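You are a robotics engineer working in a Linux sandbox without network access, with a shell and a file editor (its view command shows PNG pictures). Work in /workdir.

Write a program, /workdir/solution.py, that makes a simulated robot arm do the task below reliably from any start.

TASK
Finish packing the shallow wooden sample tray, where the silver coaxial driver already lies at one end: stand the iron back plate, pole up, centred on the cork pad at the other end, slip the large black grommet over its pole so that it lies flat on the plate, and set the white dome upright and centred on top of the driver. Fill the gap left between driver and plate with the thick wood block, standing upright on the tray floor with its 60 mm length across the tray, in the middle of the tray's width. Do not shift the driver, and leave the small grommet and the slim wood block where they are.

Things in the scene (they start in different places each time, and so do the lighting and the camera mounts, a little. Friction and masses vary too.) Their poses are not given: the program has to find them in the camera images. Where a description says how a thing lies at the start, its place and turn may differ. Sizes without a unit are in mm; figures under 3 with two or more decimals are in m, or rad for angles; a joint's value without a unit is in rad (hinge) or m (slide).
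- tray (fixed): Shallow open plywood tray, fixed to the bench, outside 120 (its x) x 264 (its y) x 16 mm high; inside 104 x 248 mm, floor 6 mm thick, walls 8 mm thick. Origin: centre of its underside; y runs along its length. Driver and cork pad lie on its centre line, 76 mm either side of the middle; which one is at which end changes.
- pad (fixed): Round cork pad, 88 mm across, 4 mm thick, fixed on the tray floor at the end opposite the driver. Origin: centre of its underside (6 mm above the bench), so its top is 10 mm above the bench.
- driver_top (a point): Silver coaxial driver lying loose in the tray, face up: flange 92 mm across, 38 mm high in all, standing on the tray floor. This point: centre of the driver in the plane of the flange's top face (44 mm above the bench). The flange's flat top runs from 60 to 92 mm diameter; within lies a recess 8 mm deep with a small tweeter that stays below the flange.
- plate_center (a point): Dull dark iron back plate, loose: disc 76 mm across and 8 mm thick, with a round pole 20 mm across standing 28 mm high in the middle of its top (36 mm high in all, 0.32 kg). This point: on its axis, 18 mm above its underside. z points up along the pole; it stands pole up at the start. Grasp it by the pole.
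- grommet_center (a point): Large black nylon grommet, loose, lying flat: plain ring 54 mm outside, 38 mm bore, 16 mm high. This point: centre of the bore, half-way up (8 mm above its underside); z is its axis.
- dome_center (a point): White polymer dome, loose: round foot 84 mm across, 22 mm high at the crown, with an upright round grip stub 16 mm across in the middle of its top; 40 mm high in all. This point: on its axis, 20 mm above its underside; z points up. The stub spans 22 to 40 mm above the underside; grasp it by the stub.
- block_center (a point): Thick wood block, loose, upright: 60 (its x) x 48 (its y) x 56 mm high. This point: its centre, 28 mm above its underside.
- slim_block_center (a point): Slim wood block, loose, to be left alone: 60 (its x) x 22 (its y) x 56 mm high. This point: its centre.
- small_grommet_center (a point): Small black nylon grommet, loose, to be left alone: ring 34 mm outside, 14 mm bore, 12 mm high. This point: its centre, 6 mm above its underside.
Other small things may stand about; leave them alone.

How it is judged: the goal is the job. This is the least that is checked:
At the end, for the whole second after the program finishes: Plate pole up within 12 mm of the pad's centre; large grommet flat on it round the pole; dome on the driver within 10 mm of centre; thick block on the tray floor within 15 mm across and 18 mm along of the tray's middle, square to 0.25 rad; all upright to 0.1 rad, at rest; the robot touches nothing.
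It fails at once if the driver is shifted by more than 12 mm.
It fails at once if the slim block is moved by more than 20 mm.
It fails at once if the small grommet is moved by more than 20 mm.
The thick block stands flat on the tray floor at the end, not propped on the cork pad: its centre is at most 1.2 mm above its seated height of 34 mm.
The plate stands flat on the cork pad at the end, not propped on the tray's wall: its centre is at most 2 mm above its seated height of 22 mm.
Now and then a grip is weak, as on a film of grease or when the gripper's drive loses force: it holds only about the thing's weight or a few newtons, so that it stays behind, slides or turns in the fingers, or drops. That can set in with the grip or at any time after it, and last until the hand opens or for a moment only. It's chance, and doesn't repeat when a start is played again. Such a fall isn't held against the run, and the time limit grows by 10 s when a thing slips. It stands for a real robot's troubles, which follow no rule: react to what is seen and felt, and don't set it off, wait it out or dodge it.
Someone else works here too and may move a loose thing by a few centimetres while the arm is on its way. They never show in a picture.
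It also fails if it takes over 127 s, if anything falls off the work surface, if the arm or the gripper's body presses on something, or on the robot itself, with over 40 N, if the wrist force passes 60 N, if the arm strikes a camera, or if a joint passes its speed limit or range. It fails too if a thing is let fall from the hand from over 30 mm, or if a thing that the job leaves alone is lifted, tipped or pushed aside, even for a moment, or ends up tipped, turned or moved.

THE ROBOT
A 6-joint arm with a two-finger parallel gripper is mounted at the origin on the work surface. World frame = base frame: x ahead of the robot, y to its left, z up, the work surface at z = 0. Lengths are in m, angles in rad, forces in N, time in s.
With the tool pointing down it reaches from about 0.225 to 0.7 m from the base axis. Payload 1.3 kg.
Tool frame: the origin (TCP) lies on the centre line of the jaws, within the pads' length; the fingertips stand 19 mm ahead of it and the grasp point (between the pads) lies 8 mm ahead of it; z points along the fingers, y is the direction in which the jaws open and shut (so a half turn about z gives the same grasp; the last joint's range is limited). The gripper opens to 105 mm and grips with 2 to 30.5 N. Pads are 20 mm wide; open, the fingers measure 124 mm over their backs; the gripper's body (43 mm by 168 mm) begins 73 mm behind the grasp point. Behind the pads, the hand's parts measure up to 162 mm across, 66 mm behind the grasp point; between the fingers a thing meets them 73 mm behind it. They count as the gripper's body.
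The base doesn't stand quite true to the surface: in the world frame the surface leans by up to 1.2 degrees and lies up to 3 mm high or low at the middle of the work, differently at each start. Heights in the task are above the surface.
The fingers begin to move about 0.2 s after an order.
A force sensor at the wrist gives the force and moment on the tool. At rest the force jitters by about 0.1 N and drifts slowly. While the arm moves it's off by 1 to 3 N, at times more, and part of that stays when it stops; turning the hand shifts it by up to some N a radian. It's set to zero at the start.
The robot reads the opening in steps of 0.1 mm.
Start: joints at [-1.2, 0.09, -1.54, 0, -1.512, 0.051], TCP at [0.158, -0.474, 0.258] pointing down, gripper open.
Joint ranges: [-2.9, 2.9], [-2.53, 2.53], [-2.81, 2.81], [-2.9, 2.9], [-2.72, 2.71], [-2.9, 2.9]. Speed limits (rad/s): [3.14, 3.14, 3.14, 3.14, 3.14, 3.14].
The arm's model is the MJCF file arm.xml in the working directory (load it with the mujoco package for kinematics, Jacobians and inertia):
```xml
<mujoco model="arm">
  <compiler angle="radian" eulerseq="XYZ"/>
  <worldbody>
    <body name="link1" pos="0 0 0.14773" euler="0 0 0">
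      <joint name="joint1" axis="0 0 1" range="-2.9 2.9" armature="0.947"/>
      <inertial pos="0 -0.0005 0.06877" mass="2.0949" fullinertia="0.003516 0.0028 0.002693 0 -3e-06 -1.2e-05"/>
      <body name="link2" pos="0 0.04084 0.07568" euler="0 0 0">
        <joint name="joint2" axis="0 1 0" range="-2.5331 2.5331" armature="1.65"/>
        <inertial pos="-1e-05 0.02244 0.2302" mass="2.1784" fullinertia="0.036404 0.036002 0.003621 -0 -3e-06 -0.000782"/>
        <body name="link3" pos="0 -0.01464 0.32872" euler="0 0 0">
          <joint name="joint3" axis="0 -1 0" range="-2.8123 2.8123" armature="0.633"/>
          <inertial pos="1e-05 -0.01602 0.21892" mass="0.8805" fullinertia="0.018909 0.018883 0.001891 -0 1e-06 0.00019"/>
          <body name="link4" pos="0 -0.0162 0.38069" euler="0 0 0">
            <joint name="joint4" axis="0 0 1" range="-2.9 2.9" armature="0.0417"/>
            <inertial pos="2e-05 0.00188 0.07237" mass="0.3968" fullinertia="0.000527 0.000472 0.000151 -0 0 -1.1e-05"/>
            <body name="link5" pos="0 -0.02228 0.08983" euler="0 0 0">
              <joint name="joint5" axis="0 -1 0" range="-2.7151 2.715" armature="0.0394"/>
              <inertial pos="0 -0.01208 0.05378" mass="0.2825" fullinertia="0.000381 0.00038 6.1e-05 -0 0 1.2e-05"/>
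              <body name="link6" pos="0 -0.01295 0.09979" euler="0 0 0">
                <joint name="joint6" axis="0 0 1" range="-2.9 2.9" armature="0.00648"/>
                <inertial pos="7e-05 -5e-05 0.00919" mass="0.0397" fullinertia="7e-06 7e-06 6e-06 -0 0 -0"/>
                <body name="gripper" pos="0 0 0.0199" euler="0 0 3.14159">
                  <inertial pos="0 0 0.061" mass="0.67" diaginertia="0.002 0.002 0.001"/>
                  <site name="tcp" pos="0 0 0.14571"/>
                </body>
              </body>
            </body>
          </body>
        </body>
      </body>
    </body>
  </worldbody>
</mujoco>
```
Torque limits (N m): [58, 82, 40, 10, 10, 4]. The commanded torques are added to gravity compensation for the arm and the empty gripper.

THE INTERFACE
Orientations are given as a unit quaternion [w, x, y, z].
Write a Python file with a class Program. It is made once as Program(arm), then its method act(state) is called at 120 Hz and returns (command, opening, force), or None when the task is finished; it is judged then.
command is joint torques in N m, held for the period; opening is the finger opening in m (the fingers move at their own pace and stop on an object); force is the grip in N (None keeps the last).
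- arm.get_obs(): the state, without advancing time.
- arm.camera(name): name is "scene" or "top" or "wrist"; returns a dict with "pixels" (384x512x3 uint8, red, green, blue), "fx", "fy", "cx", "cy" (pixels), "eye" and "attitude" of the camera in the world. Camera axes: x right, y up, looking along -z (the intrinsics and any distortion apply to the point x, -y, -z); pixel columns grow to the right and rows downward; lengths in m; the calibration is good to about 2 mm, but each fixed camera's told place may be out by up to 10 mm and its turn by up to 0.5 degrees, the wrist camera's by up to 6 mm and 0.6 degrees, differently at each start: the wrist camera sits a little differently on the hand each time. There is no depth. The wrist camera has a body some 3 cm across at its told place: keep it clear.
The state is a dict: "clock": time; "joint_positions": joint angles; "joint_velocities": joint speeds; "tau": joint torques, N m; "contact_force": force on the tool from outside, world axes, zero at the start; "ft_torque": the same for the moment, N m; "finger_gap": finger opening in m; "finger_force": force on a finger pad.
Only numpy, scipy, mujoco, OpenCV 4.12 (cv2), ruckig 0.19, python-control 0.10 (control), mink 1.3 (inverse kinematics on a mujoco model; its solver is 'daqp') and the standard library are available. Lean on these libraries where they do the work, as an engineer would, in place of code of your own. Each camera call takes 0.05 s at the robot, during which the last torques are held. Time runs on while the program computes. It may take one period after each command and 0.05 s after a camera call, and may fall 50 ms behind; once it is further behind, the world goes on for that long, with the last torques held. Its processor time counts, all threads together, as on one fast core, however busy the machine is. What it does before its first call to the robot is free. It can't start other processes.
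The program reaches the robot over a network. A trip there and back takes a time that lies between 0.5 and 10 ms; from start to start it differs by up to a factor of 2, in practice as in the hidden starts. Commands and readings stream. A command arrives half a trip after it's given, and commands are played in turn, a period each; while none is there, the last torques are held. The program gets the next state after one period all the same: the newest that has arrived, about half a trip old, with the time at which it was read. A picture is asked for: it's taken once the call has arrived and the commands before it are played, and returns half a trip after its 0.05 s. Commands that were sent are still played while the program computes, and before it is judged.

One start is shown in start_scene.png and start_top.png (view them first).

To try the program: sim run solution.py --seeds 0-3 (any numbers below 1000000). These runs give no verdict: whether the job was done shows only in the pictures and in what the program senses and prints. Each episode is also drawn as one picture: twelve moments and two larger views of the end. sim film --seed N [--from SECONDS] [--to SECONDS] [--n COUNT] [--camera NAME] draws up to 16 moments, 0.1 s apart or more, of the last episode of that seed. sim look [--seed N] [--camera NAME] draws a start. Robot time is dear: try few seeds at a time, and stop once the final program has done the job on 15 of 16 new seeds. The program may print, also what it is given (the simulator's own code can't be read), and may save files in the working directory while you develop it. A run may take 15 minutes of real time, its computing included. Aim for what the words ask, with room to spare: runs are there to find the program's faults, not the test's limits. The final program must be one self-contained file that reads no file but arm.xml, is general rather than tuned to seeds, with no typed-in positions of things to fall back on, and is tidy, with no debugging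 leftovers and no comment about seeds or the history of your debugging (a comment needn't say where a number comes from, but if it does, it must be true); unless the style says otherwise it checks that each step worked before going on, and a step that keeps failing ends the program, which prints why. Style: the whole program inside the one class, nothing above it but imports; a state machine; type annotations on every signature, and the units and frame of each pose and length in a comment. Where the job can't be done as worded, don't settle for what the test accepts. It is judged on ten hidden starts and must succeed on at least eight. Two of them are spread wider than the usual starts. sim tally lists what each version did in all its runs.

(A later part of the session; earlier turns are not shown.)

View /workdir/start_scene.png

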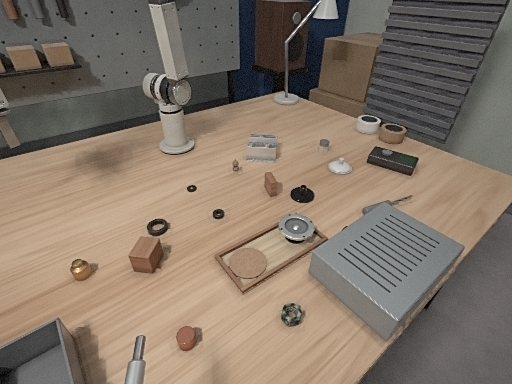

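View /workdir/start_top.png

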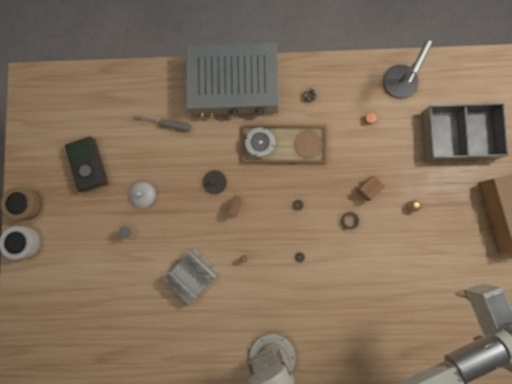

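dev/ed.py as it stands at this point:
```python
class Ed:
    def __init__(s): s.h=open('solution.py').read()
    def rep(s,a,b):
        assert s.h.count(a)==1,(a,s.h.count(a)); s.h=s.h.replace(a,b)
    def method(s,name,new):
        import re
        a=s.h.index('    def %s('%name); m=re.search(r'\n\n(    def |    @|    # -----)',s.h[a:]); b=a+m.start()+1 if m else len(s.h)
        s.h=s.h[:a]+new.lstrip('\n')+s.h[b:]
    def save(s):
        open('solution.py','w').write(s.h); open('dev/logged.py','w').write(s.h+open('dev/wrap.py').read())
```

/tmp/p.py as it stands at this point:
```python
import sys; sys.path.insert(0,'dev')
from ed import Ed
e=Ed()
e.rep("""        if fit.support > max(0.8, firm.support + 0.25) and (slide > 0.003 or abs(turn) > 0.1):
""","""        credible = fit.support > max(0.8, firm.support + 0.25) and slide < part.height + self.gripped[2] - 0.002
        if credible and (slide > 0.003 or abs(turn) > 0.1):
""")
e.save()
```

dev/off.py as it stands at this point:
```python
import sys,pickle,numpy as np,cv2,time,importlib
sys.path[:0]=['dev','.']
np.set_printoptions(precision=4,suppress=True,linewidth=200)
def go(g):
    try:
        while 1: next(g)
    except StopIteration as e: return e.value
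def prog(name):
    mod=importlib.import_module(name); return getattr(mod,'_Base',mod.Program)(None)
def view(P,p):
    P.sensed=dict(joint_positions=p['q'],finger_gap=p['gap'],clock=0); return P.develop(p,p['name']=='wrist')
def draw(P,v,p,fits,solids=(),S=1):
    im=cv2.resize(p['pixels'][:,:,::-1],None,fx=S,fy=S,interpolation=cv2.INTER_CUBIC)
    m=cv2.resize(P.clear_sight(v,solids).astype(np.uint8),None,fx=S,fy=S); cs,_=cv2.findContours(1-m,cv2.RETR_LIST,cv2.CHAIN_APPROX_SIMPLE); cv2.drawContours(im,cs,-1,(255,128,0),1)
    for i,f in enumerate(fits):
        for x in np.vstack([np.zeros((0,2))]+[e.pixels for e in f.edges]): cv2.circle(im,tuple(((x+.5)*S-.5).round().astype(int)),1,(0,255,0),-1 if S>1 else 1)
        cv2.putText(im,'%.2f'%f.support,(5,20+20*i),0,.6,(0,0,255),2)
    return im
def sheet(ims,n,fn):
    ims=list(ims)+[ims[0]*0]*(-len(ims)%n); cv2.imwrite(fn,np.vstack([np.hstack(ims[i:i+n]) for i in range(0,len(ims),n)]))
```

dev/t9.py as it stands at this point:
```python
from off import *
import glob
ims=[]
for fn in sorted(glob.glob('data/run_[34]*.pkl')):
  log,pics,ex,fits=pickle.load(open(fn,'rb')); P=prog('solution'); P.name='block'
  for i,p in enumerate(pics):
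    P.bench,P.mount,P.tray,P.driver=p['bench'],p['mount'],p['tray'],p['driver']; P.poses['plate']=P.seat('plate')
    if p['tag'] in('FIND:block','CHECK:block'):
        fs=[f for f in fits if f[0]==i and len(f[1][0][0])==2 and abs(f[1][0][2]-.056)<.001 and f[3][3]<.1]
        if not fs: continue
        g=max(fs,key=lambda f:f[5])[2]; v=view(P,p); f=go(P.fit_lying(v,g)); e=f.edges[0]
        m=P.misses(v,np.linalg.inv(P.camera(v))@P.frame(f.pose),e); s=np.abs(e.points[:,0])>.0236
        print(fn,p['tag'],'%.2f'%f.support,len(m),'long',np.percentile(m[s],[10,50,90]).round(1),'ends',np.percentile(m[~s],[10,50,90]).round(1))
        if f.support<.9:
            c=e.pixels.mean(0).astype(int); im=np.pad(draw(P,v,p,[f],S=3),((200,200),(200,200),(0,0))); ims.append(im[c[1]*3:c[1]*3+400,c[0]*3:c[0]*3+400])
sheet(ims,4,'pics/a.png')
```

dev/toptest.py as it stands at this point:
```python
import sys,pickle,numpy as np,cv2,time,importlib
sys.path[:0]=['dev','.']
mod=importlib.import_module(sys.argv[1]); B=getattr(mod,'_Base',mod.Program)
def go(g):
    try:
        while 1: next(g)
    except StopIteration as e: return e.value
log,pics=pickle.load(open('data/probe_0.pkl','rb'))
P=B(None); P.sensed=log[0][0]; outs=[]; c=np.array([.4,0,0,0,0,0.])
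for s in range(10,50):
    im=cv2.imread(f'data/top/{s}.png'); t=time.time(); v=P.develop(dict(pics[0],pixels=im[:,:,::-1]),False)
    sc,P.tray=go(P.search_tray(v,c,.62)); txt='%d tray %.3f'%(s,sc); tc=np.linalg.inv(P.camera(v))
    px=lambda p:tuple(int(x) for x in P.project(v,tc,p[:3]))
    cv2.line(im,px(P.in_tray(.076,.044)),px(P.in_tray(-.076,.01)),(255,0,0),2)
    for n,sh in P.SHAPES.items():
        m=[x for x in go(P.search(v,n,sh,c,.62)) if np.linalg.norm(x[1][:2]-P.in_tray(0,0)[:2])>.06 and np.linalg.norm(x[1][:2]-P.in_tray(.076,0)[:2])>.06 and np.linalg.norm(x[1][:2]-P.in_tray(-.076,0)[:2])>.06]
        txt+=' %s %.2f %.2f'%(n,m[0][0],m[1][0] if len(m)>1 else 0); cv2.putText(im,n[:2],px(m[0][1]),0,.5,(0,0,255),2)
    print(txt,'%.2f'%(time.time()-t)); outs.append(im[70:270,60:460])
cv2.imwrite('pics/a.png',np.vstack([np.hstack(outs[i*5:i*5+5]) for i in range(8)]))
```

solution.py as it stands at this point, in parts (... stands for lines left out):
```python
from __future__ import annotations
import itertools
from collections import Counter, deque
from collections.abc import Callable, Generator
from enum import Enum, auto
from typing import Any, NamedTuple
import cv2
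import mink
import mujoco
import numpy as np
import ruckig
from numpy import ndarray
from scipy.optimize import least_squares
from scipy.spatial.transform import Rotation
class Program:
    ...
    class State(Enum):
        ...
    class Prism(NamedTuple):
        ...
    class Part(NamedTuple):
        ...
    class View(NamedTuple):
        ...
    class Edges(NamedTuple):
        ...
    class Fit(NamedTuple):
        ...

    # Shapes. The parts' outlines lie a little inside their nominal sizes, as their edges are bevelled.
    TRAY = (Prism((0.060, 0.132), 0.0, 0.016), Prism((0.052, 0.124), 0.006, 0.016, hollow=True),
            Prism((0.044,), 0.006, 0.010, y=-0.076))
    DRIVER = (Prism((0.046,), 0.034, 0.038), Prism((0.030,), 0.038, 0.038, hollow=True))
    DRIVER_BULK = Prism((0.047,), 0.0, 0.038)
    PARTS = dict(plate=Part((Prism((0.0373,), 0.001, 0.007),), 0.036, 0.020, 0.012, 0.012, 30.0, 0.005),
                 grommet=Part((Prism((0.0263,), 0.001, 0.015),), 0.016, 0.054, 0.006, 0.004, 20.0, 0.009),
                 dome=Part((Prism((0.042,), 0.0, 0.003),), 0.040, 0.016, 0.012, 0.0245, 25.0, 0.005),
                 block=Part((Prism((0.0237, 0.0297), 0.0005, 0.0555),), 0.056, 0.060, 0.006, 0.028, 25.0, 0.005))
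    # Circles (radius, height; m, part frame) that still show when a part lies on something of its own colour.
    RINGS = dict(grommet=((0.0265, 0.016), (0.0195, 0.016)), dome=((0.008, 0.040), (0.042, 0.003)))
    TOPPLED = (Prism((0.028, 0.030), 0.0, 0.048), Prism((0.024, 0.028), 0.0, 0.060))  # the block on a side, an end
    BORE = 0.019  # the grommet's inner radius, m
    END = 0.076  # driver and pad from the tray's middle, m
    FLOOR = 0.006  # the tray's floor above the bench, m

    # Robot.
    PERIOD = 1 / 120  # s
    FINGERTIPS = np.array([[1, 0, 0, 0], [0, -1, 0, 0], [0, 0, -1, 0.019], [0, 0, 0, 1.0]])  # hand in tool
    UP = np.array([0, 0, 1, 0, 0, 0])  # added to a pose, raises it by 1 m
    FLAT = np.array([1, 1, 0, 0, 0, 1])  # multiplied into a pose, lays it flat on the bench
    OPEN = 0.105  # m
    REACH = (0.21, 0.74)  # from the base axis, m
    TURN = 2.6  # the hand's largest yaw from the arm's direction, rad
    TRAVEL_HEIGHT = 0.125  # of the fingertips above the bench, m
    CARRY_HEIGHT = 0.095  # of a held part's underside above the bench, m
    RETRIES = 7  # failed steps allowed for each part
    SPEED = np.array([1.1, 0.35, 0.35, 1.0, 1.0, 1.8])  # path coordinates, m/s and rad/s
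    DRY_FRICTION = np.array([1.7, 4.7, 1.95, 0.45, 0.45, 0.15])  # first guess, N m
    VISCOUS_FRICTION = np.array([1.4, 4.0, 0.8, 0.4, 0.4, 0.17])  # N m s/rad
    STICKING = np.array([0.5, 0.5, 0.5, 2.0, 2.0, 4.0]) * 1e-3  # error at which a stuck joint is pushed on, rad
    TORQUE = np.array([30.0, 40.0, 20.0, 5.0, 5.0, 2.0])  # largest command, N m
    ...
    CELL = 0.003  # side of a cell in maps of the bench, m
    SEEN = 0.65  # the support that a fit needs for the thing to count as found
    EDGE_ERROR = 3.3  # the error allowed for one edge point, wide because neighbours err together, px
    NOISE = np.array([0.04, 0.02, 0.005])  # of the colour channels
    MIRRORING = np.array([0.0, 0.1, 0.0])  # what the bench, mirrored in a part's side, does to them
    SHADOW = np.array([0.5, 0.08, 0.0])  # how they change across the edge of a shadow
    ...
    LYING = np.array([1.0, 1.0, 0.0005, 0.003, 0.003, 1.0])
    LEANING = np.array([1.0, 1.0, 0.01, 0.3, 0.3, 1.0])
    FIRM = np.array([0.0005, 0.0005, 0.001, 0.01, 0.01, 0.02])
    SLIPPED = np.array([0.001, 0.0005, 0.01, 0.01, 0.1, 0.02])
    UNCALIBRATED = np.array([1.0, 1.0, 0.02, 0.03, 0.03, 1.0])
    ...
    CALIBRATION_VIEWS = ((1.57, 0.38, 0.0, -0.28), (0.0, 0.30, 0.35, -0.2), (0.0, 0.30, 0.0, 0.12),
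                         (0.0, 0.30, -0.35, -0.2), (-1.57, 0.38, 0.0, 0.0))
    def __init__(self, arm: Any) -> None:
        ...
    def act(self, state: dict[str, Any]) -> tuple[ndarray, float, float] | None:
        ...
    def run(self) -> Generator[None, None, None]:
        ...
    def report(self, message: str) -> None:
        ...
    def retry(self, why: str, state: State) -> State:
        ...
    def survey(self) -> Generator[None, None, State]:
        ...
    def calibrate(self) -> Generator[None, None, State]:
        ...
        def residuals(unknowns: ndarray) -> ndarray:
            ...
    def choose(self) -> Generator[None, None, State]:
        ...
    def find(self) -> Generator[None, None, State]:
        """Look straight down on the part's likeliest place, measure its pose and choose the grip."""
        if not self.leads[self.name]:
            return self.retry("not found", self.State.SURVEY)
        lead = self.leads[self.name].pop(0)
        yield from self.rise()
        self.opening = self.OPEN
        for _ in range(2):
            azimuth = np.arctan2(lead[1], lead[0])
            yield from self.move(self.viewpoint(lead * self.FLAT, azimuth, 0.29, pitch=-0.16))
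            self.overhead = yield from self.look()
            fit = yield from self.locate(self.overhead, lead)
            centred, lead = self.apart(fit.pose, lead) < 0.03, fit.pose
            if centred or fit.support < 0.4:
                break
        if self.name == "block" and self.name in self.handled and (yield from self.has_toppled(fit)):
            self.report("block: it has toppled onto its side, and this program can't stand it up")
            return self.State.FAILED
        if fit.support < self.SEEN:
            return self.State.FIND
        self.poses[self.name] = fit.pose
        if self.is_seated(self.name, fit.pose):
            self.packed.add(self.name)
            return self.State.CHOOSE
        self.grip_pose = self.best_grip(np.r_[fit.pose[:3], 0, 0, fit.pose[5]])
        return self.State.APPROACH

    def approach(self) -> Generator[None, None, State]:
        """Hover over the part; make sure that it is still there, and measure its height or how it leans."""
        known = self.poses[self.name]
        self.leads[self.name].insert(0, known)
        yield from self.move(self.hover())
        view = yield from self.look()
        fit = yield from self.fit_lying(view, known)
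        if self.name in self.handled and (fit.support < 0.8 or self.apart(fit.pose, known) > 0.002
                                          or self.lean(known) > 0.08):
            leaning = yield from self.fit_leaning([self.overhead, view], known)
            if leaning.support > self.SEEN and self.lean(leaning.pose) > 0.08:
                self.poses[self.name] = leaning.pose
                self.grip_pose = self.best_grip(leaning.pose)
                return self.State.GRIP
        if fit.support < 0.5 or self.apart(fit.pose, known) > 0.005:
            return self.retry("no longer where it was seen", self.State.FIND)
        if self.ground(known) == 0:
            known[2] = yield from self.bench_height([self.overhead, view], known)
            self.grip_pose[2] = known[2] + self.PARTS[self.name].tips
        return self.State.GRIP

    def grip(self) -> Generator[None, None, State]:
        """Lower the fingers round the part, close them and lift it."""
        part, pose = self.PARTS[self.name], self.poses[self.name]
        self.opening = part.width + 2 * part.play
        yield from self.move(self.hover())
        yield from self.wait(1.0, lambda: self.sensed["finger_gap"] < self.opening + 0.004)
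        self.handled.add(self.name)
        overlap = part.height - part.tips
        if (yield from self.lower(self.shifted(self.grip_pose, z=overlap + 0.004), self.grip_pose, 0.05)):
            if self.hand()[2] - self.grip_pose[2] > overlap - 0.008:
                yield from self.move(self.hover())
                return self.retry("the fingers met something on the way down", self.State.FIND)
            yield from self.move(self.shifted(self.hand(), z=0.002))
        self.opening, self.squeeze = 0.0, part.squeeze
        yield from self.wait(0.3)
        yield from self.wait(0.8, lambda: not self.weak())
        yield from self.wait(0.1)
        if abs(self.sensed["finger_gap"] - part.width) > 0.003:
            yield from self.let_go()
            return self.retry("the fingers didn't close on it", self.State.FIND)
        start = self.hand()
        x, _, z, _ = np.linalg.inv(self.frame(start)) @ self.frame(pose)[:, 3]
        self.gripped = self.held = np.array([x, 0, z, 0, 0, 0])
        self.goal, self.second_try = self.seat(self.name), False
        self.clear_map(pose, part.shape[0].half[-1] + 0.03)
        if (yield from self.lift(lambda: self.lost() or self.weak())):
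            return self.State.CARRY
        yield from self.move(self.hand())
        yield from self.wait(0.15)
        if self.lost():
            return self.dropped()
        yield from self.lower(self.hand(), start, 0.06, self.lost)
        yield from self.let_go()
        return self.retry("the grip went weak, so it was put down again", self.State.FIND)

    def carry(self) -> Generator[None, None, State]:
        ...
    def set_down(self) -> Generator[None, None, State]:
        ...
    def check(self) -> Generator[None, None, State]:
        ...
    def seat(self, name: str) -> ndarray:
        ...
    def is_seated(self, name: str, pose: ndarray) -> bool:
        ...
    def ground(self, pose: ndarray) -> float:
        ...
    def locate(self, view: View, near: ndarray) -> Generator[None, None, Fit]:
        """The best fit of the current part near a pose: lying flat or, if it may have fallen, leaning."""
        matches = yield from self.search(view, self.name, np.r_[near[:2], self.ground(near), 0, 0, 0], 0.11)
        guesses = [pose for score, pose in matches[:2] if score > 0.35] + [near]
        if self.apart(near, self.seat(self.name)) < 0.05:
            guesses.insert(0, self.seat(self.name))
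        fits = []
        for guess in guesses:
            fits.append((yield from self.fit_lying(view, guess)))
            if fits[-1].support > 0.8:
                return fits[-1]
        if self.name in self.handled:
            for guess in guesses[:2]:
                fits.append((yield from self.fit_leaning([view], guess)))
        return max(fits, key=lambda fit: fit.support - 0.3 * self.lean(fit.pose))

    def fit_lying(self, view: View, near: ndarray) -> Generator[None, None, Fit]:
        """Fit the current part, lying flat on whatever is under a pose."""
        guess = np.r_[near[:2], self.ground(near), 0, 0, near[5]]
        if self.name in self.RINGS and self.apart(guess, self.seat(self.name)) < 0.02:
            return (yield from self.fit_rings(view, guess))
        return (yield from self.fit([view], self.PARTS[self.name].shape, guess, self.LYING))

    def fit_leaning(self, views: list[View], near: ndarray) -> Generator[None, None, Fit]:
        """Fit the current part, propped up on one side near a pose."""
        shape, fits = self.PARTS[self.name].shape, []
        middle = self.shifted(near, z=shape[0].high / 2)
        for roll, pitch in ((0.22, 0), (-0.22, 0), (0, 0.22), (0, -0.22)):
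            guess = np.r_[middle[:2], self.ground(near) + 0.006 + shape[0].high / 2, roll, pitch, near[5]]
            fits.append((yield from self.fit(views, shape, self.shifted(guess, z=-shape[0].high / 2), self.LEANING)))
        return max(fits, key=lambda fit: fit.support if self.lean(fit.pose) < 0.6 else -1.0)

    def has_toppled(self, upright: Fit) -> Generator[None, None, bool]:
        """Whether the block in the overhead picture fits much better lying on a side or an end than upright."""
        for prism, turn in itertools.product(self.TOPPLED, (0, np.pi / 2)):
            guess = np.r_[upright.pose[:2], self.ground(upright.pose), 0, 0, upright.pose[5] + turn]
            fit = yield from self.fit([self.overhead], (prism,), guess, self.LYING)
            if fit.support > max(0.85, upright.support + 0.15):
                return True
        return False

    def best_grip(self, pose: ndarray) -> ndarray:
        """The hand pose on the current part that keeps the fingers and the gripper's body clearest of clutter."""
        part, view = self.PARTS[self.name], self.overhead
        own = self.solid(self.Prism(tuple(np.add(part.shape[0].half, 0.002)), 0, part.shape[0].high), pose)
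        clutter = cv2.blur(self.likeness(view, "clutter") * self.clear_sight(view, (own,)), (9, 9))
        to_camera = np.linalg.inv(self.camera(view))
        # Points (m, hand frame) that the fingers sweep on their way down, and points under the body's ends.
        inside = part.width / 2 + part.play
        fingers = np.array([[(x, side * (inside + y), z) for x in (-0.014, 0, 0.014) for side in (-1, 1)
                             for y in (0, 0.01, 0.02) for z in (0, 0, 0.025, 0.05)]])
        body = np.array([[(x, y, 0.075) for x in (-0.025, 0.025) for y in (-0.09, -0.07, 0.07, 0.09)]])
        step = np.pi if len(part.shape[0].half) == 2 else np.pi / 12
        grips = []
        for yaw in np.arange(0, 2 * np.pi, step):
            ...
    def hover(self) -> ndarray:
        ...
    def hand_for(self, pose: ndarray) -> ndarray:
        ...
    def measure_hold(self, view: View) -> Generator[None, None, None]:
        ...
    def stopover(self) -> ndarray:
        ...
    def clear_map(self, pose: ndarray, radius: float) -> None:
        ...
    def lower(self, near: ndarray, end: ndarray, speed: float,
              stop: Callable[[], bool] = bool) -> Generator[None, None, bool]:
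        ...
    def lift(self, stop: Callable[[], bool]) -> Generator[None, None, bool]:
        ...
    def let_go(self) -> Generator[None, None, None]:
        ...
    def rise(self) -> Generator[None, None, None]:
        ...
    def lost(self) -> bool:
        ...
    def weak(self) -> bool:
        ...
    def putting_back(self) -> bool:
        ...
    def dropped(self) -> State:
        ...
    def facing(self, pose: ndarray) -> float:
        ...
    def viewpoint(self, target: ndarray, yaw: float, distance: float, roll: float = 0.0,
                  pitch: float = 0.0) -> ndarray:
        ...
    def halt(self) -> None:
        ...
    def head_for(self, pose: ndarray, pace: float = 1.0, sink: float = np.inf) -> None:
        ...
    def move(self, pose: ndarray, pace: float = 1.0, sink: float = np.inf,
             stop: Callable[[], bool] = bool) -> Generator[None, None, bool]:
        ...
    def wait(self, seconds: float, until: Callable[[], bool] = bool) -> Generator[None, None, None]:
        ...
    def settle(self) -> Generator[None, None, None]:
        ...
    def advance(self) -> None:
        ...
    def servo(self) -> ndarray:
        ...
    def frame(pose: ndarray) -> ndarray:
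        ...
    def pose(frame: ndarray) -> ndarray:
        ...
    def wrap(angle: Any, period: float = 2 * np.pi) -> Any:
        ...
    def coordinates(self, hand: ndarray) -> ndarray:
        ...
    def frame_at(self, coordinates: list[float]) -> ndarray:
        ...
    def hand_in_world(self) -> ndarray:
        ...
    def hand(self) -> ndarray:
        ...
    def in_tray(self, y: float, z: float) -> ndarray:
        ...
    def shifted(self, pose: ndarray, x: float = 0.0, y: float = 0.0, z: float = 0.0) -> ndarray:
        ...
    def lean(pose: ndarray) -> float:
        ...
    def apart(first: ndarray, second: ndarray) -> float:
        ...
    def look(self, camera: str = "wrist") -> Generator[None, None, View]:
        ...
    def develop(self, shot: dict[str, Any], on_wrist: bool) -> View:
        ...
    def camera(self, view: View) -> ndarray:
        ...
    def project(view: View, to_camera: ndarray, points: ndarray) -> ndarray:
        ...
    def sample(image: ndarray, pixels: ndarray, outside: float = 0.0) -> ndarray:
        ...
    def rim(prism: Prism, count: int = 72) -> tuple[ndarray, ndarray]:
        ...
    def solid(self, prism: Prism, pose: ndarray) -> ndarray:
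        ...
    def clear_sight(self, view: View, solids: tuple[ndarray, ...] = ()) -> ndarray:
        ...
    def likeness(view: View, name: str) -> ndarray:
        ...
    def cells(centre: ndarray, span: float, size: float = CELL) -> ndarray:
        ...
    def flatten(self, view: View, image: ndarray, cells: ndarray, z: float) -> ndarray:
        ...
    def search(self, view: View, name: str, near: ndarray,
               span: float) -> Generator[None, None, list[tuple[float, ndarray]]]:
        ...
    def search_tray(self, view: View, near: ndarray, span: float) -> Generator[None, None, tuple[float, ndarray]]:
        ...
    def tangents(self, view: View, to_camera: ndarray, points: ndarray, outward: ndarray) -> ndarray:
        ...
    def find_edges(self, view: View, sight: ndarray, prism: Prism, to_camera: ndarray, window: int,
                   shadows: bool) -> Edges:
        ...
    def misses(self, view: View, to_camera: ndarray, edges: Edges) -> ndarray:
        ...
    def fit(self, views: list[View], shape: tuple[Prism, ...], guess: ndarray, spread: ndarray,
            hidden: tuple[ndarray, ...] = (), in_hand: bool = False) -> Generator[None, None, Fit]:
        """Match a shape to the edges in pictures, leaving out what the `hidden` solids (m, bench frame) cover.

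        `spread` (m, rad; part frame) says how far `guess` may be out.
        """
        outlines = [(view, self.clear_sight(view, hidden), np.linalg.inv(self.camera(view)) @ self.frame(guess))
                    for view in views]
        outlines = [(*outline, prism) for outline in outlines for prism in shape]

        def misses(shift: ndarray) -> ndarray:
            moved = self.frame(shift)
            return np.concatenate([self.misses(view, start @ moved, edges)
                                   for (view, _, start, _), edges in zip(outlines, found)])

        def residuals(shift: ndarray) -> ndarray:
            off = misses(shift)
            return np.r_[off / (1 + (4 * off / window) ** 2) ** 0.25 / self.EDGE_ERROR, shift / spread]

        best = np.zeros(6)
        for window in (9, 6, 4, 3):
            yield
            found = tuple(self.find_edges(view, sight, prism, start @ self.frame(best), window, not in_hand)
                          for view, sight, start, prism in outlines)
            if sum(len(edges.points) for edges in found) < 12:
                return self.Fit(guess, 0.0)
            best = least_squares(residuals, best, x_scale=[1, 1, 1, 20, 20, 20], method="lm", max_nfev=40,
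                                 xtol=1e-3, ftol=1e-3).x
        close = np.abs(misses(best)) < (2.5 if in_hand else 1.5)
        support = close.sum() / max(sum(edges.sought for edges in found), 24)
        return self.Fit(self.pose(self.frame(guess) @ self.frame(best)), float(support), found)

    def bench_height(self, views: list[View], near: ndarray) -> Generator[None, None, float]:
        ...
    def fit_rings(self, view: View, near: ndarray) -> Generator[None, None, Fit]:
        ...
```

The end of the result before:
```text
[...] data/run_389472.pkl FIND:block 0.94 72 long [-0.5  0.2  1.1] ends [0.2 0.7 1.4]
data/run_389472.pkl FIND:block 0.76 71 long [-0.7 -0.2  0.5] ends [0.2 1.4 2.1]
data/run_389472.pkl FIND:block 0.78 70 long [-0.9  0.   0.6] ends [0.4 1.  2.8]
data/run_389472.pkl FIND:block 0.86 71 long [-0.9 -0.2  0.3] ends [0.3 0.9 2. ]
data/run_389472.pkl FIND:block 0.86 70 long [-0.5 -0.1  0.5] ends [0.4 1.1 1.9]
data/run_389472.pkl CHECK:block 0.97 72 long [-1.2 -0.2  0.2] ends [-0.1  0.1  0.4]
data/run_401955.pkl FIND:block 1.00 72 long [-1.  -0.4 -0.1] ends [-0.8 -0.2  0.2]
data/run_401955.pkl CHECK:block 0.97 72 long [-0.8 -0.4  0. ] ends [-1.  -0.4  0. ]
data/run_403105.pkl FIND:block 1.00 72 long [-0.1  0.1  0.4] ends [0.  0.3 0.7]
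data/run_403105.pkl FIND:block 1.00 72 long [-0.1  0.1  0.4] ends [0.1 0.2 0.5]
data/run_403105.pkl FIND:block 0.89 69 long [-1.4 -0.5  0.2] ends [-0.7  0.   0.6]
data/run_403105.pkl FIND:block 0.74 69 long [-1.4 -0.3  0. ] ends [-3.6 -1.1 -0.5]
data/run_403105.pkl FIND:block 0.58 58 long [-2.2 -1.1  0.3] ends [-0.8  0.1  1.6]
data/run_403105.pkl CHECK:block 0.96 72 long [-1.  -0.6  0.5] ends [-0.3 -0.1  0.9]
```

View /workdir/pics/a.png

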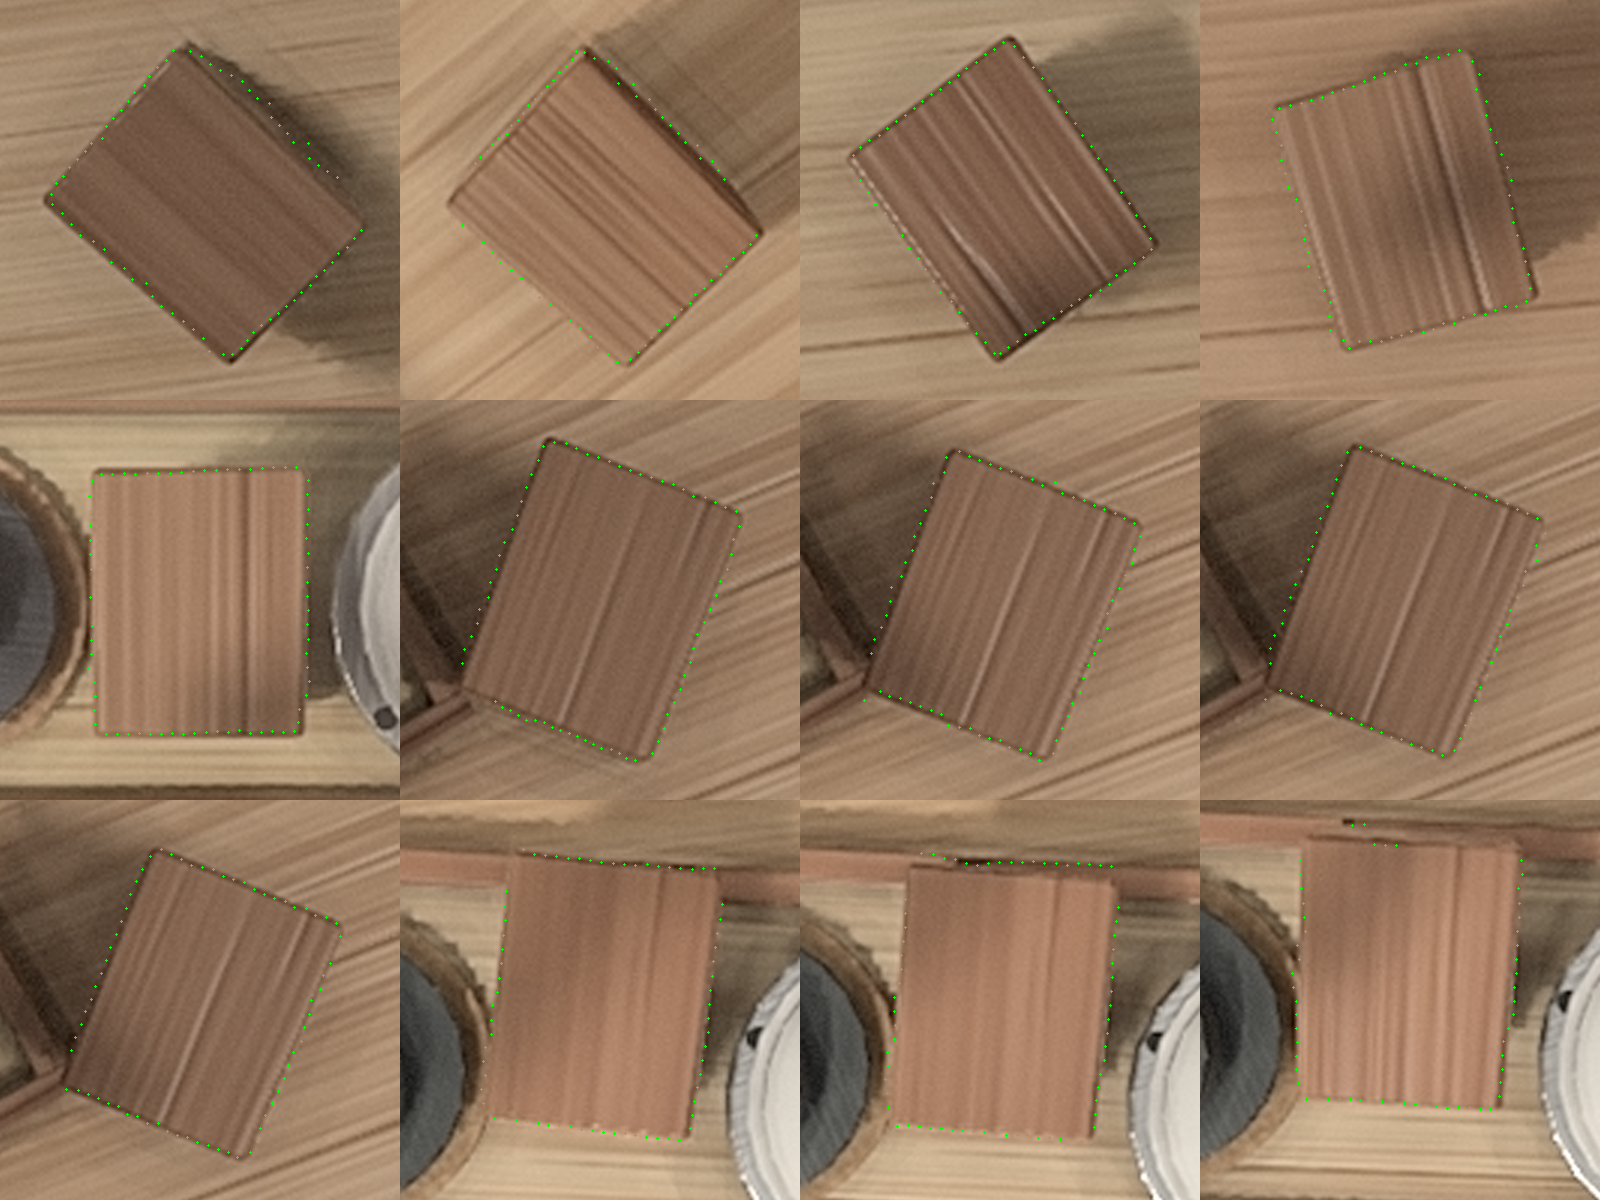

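```bash
cd /workdir; cat > /tmp/p.py <<'E'
import sys; sys.path.insert(0,'dev')
from ed import Ed
e=Ed()
e.rep("(2.5 if in_hand else 1.5)","2.3"); e.rep("(9, 6, 4, 3)","(9, 6, 4, 4)")
e.rep("20.0, 0.009)","20.0, 0.011)")
e.rep("TOPPLED = (Prism((0.028, 0.030), 0.0, 0.048), Prism((0.024, 0.028), 0.0, 0.060))  # the block on a side, an end","TOPPLED = (Prism((0.028, 0.030), 0.0, 0.048),)  # the block on its side\n    WALL = Prism((0.004, 0.145), 0.0, 0.016)  # one of the tray's long walls")
e.method("has_toppled",'''
    def has_toppled(self, upright: Fit) -> Generator[None, None, bool]:
        """Whether the block in the overhead picture fits much better lying on its side than upright."""
        for turn in (0, np.pi / 2):
            guess = np.r_[upright.pose[:2], self.ground(upright.pose), 0, 0, upright.pose[5] + turn]
            fit = yield from self.fit([self.overhead], self.TOPPLED, guess, self.LYING, self.lookalikes())
            if fit.support > max(0.88, upright.support + 0.15):
                return True
        return False

    def lookalikes(self) -> tuple[ndarray, ...]:
        """Known solids (m, bench frame) of the current part's colour, whose edges could pass for its own."""
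        if self.name == "block":
            return tuple(self.solid(self.WALL, self.shifted(self.tray, x=x)) for x in (-0.056, 0.056))
        if self.name == "plate" and "grommet" in self.packed:
            return (self.solid(self.PARTS["grommet"].shape[0], self.poses["grommet"]),)
        return ()
''')
e.rep("self.PARTS[self.name].shape, guess, self.LYING))","self.PARTS[self.name].shape, guess, self.LYING, self.lookalikes()))")
e.rep("""            fits.append((yield from self.fit(views, shape, self.shifted(guess, z=-shape[0].high / 2), self.LEANING)))
""","""            guess = self.shifted(guess, z=-shape[0].high / 2)
            fits.append((yield from self.fit(views, shape, guess, self.LEANING, self.lookalikes())))
""")
e.rep("""        if self.name in self.handled and (fit.support < 0.8 or self.apart(fit.pose, known) > 0.002
                                          or self.lean(known) > 0.08):
""","""        lies_flat = fit.support > 0.85 and self.apart(fit.pose, known) < 0.003 and self.lean(known) < 0.08
        if self.name in self.handled and not lies_flat:
""")
e.rep("""        if self.name in self.handled:
            for guess in guesses[:2]:
                fits.append((yield from self.fit_leaning([view], guess)))
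        return max(fits, key=lambda fit: fit.support - 0.3 * self.lean(fit.pose))
""","""        if self.name in self.handled and max(fit.support for fit in fits) < self.SEEN:
            for guess in guesses[:2]:
                fits.append((yield from self.fit_leaning([view], guess)))
        return max(fits, key=lambda fit: fit.support)
""")
e.rep("""        if abs(self.sensed["finger_gap"] - part.width) > 0.003:""","""        if not -0.003 < self.sensed["finger_gap"] - part.width < 0.006:""")
e.save()
E
python /tmp/p.py; python dev/t9.py | awk '{printf "%s ",$3}'; echo
cat > dev/t10.py <<'E'
from off import *
import glob
out={}
for fn in sorted(glob.glob('data/run_[34]*.pkl')):
  log,pics,ex,fits=pickle.load(open(fn,'rb')); P=prog('solution')
  for i,p in enumerate(pics):
    if not p['tag'].startswith('FIND'): continue
    P.bench,P.mount,P.tray,P.driver=p['bench'],p['mount'],p['tray'],p['driver']; P.poses['plate']=P.seat('plate'); v=view(P,p); c=np.r_[P.camera(v)[:2,3],0,0,0,0]
    for P.name in P.PARTS:
        for sc,g in go(P.search(v,P.name,c,.14))[:3]:
            if sc<.3: continue
            f=go(P.fit_lying(v,g))
            if f.support>.55 and not (p['tag'].endswith(P.name) and P.apart(f.pose,c)<.04):
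                q=P.project(v,np.linalg.inv(P.camera(v)),f.pose[:3]).astype(int).clip(0,(511,383)); im=np.pad(draw(P,v,p,[f]),((70,70),(70,70),(0,0)))[q[1]:q[1]+140,q[0]:q[0]+140].copy()
                cv2.putText(im,'%s %.2f %.2f'%(P.name[:2],f.support,sc),(0,12),0,.5,(0,0,255),2); out.setdefault(P.name,[]).append(im)
sheet(sum(out.values(),[]),14,'pics/a.png')
E
python dev/t10.py
```

View /workdir/pics/a.png

```text
0.99 1.00 0.97 1.00 0.99 1.00 0.92 1.00 1.00 1.00 1.00 1.00 0.99 0.99 0.96 1.00 0.96 0.92 0.98 1.00 1.00 1.00 1.00 1.00 1.00 0.96 1.00 0.96 1.00 
[recess 1.00] [recess 1.00] [recess 0.00] [recess 0.00] [recess 1.00] [recess 0.96] [recess 0.00] 
Traceback (most recent call last):
  File "/workdir/dev/t9.py", line 16, in <module>
    sheet(ims,4,'pics/a.png')
    ~~~~~^^^^^^^^^^^^^^^^^^^^
  File "/workdir/dev/off.py", line 20, in sheet
    ims=list(ims)+[ims[0]*0]*(-len(ims)%n); cv2.imwrite(fn,np.vstack([np.hstack(ims[i:i+n]) for i in range(0,len(ims),n)]))
                   ~~~^^^
IndexError: list index out of range
```

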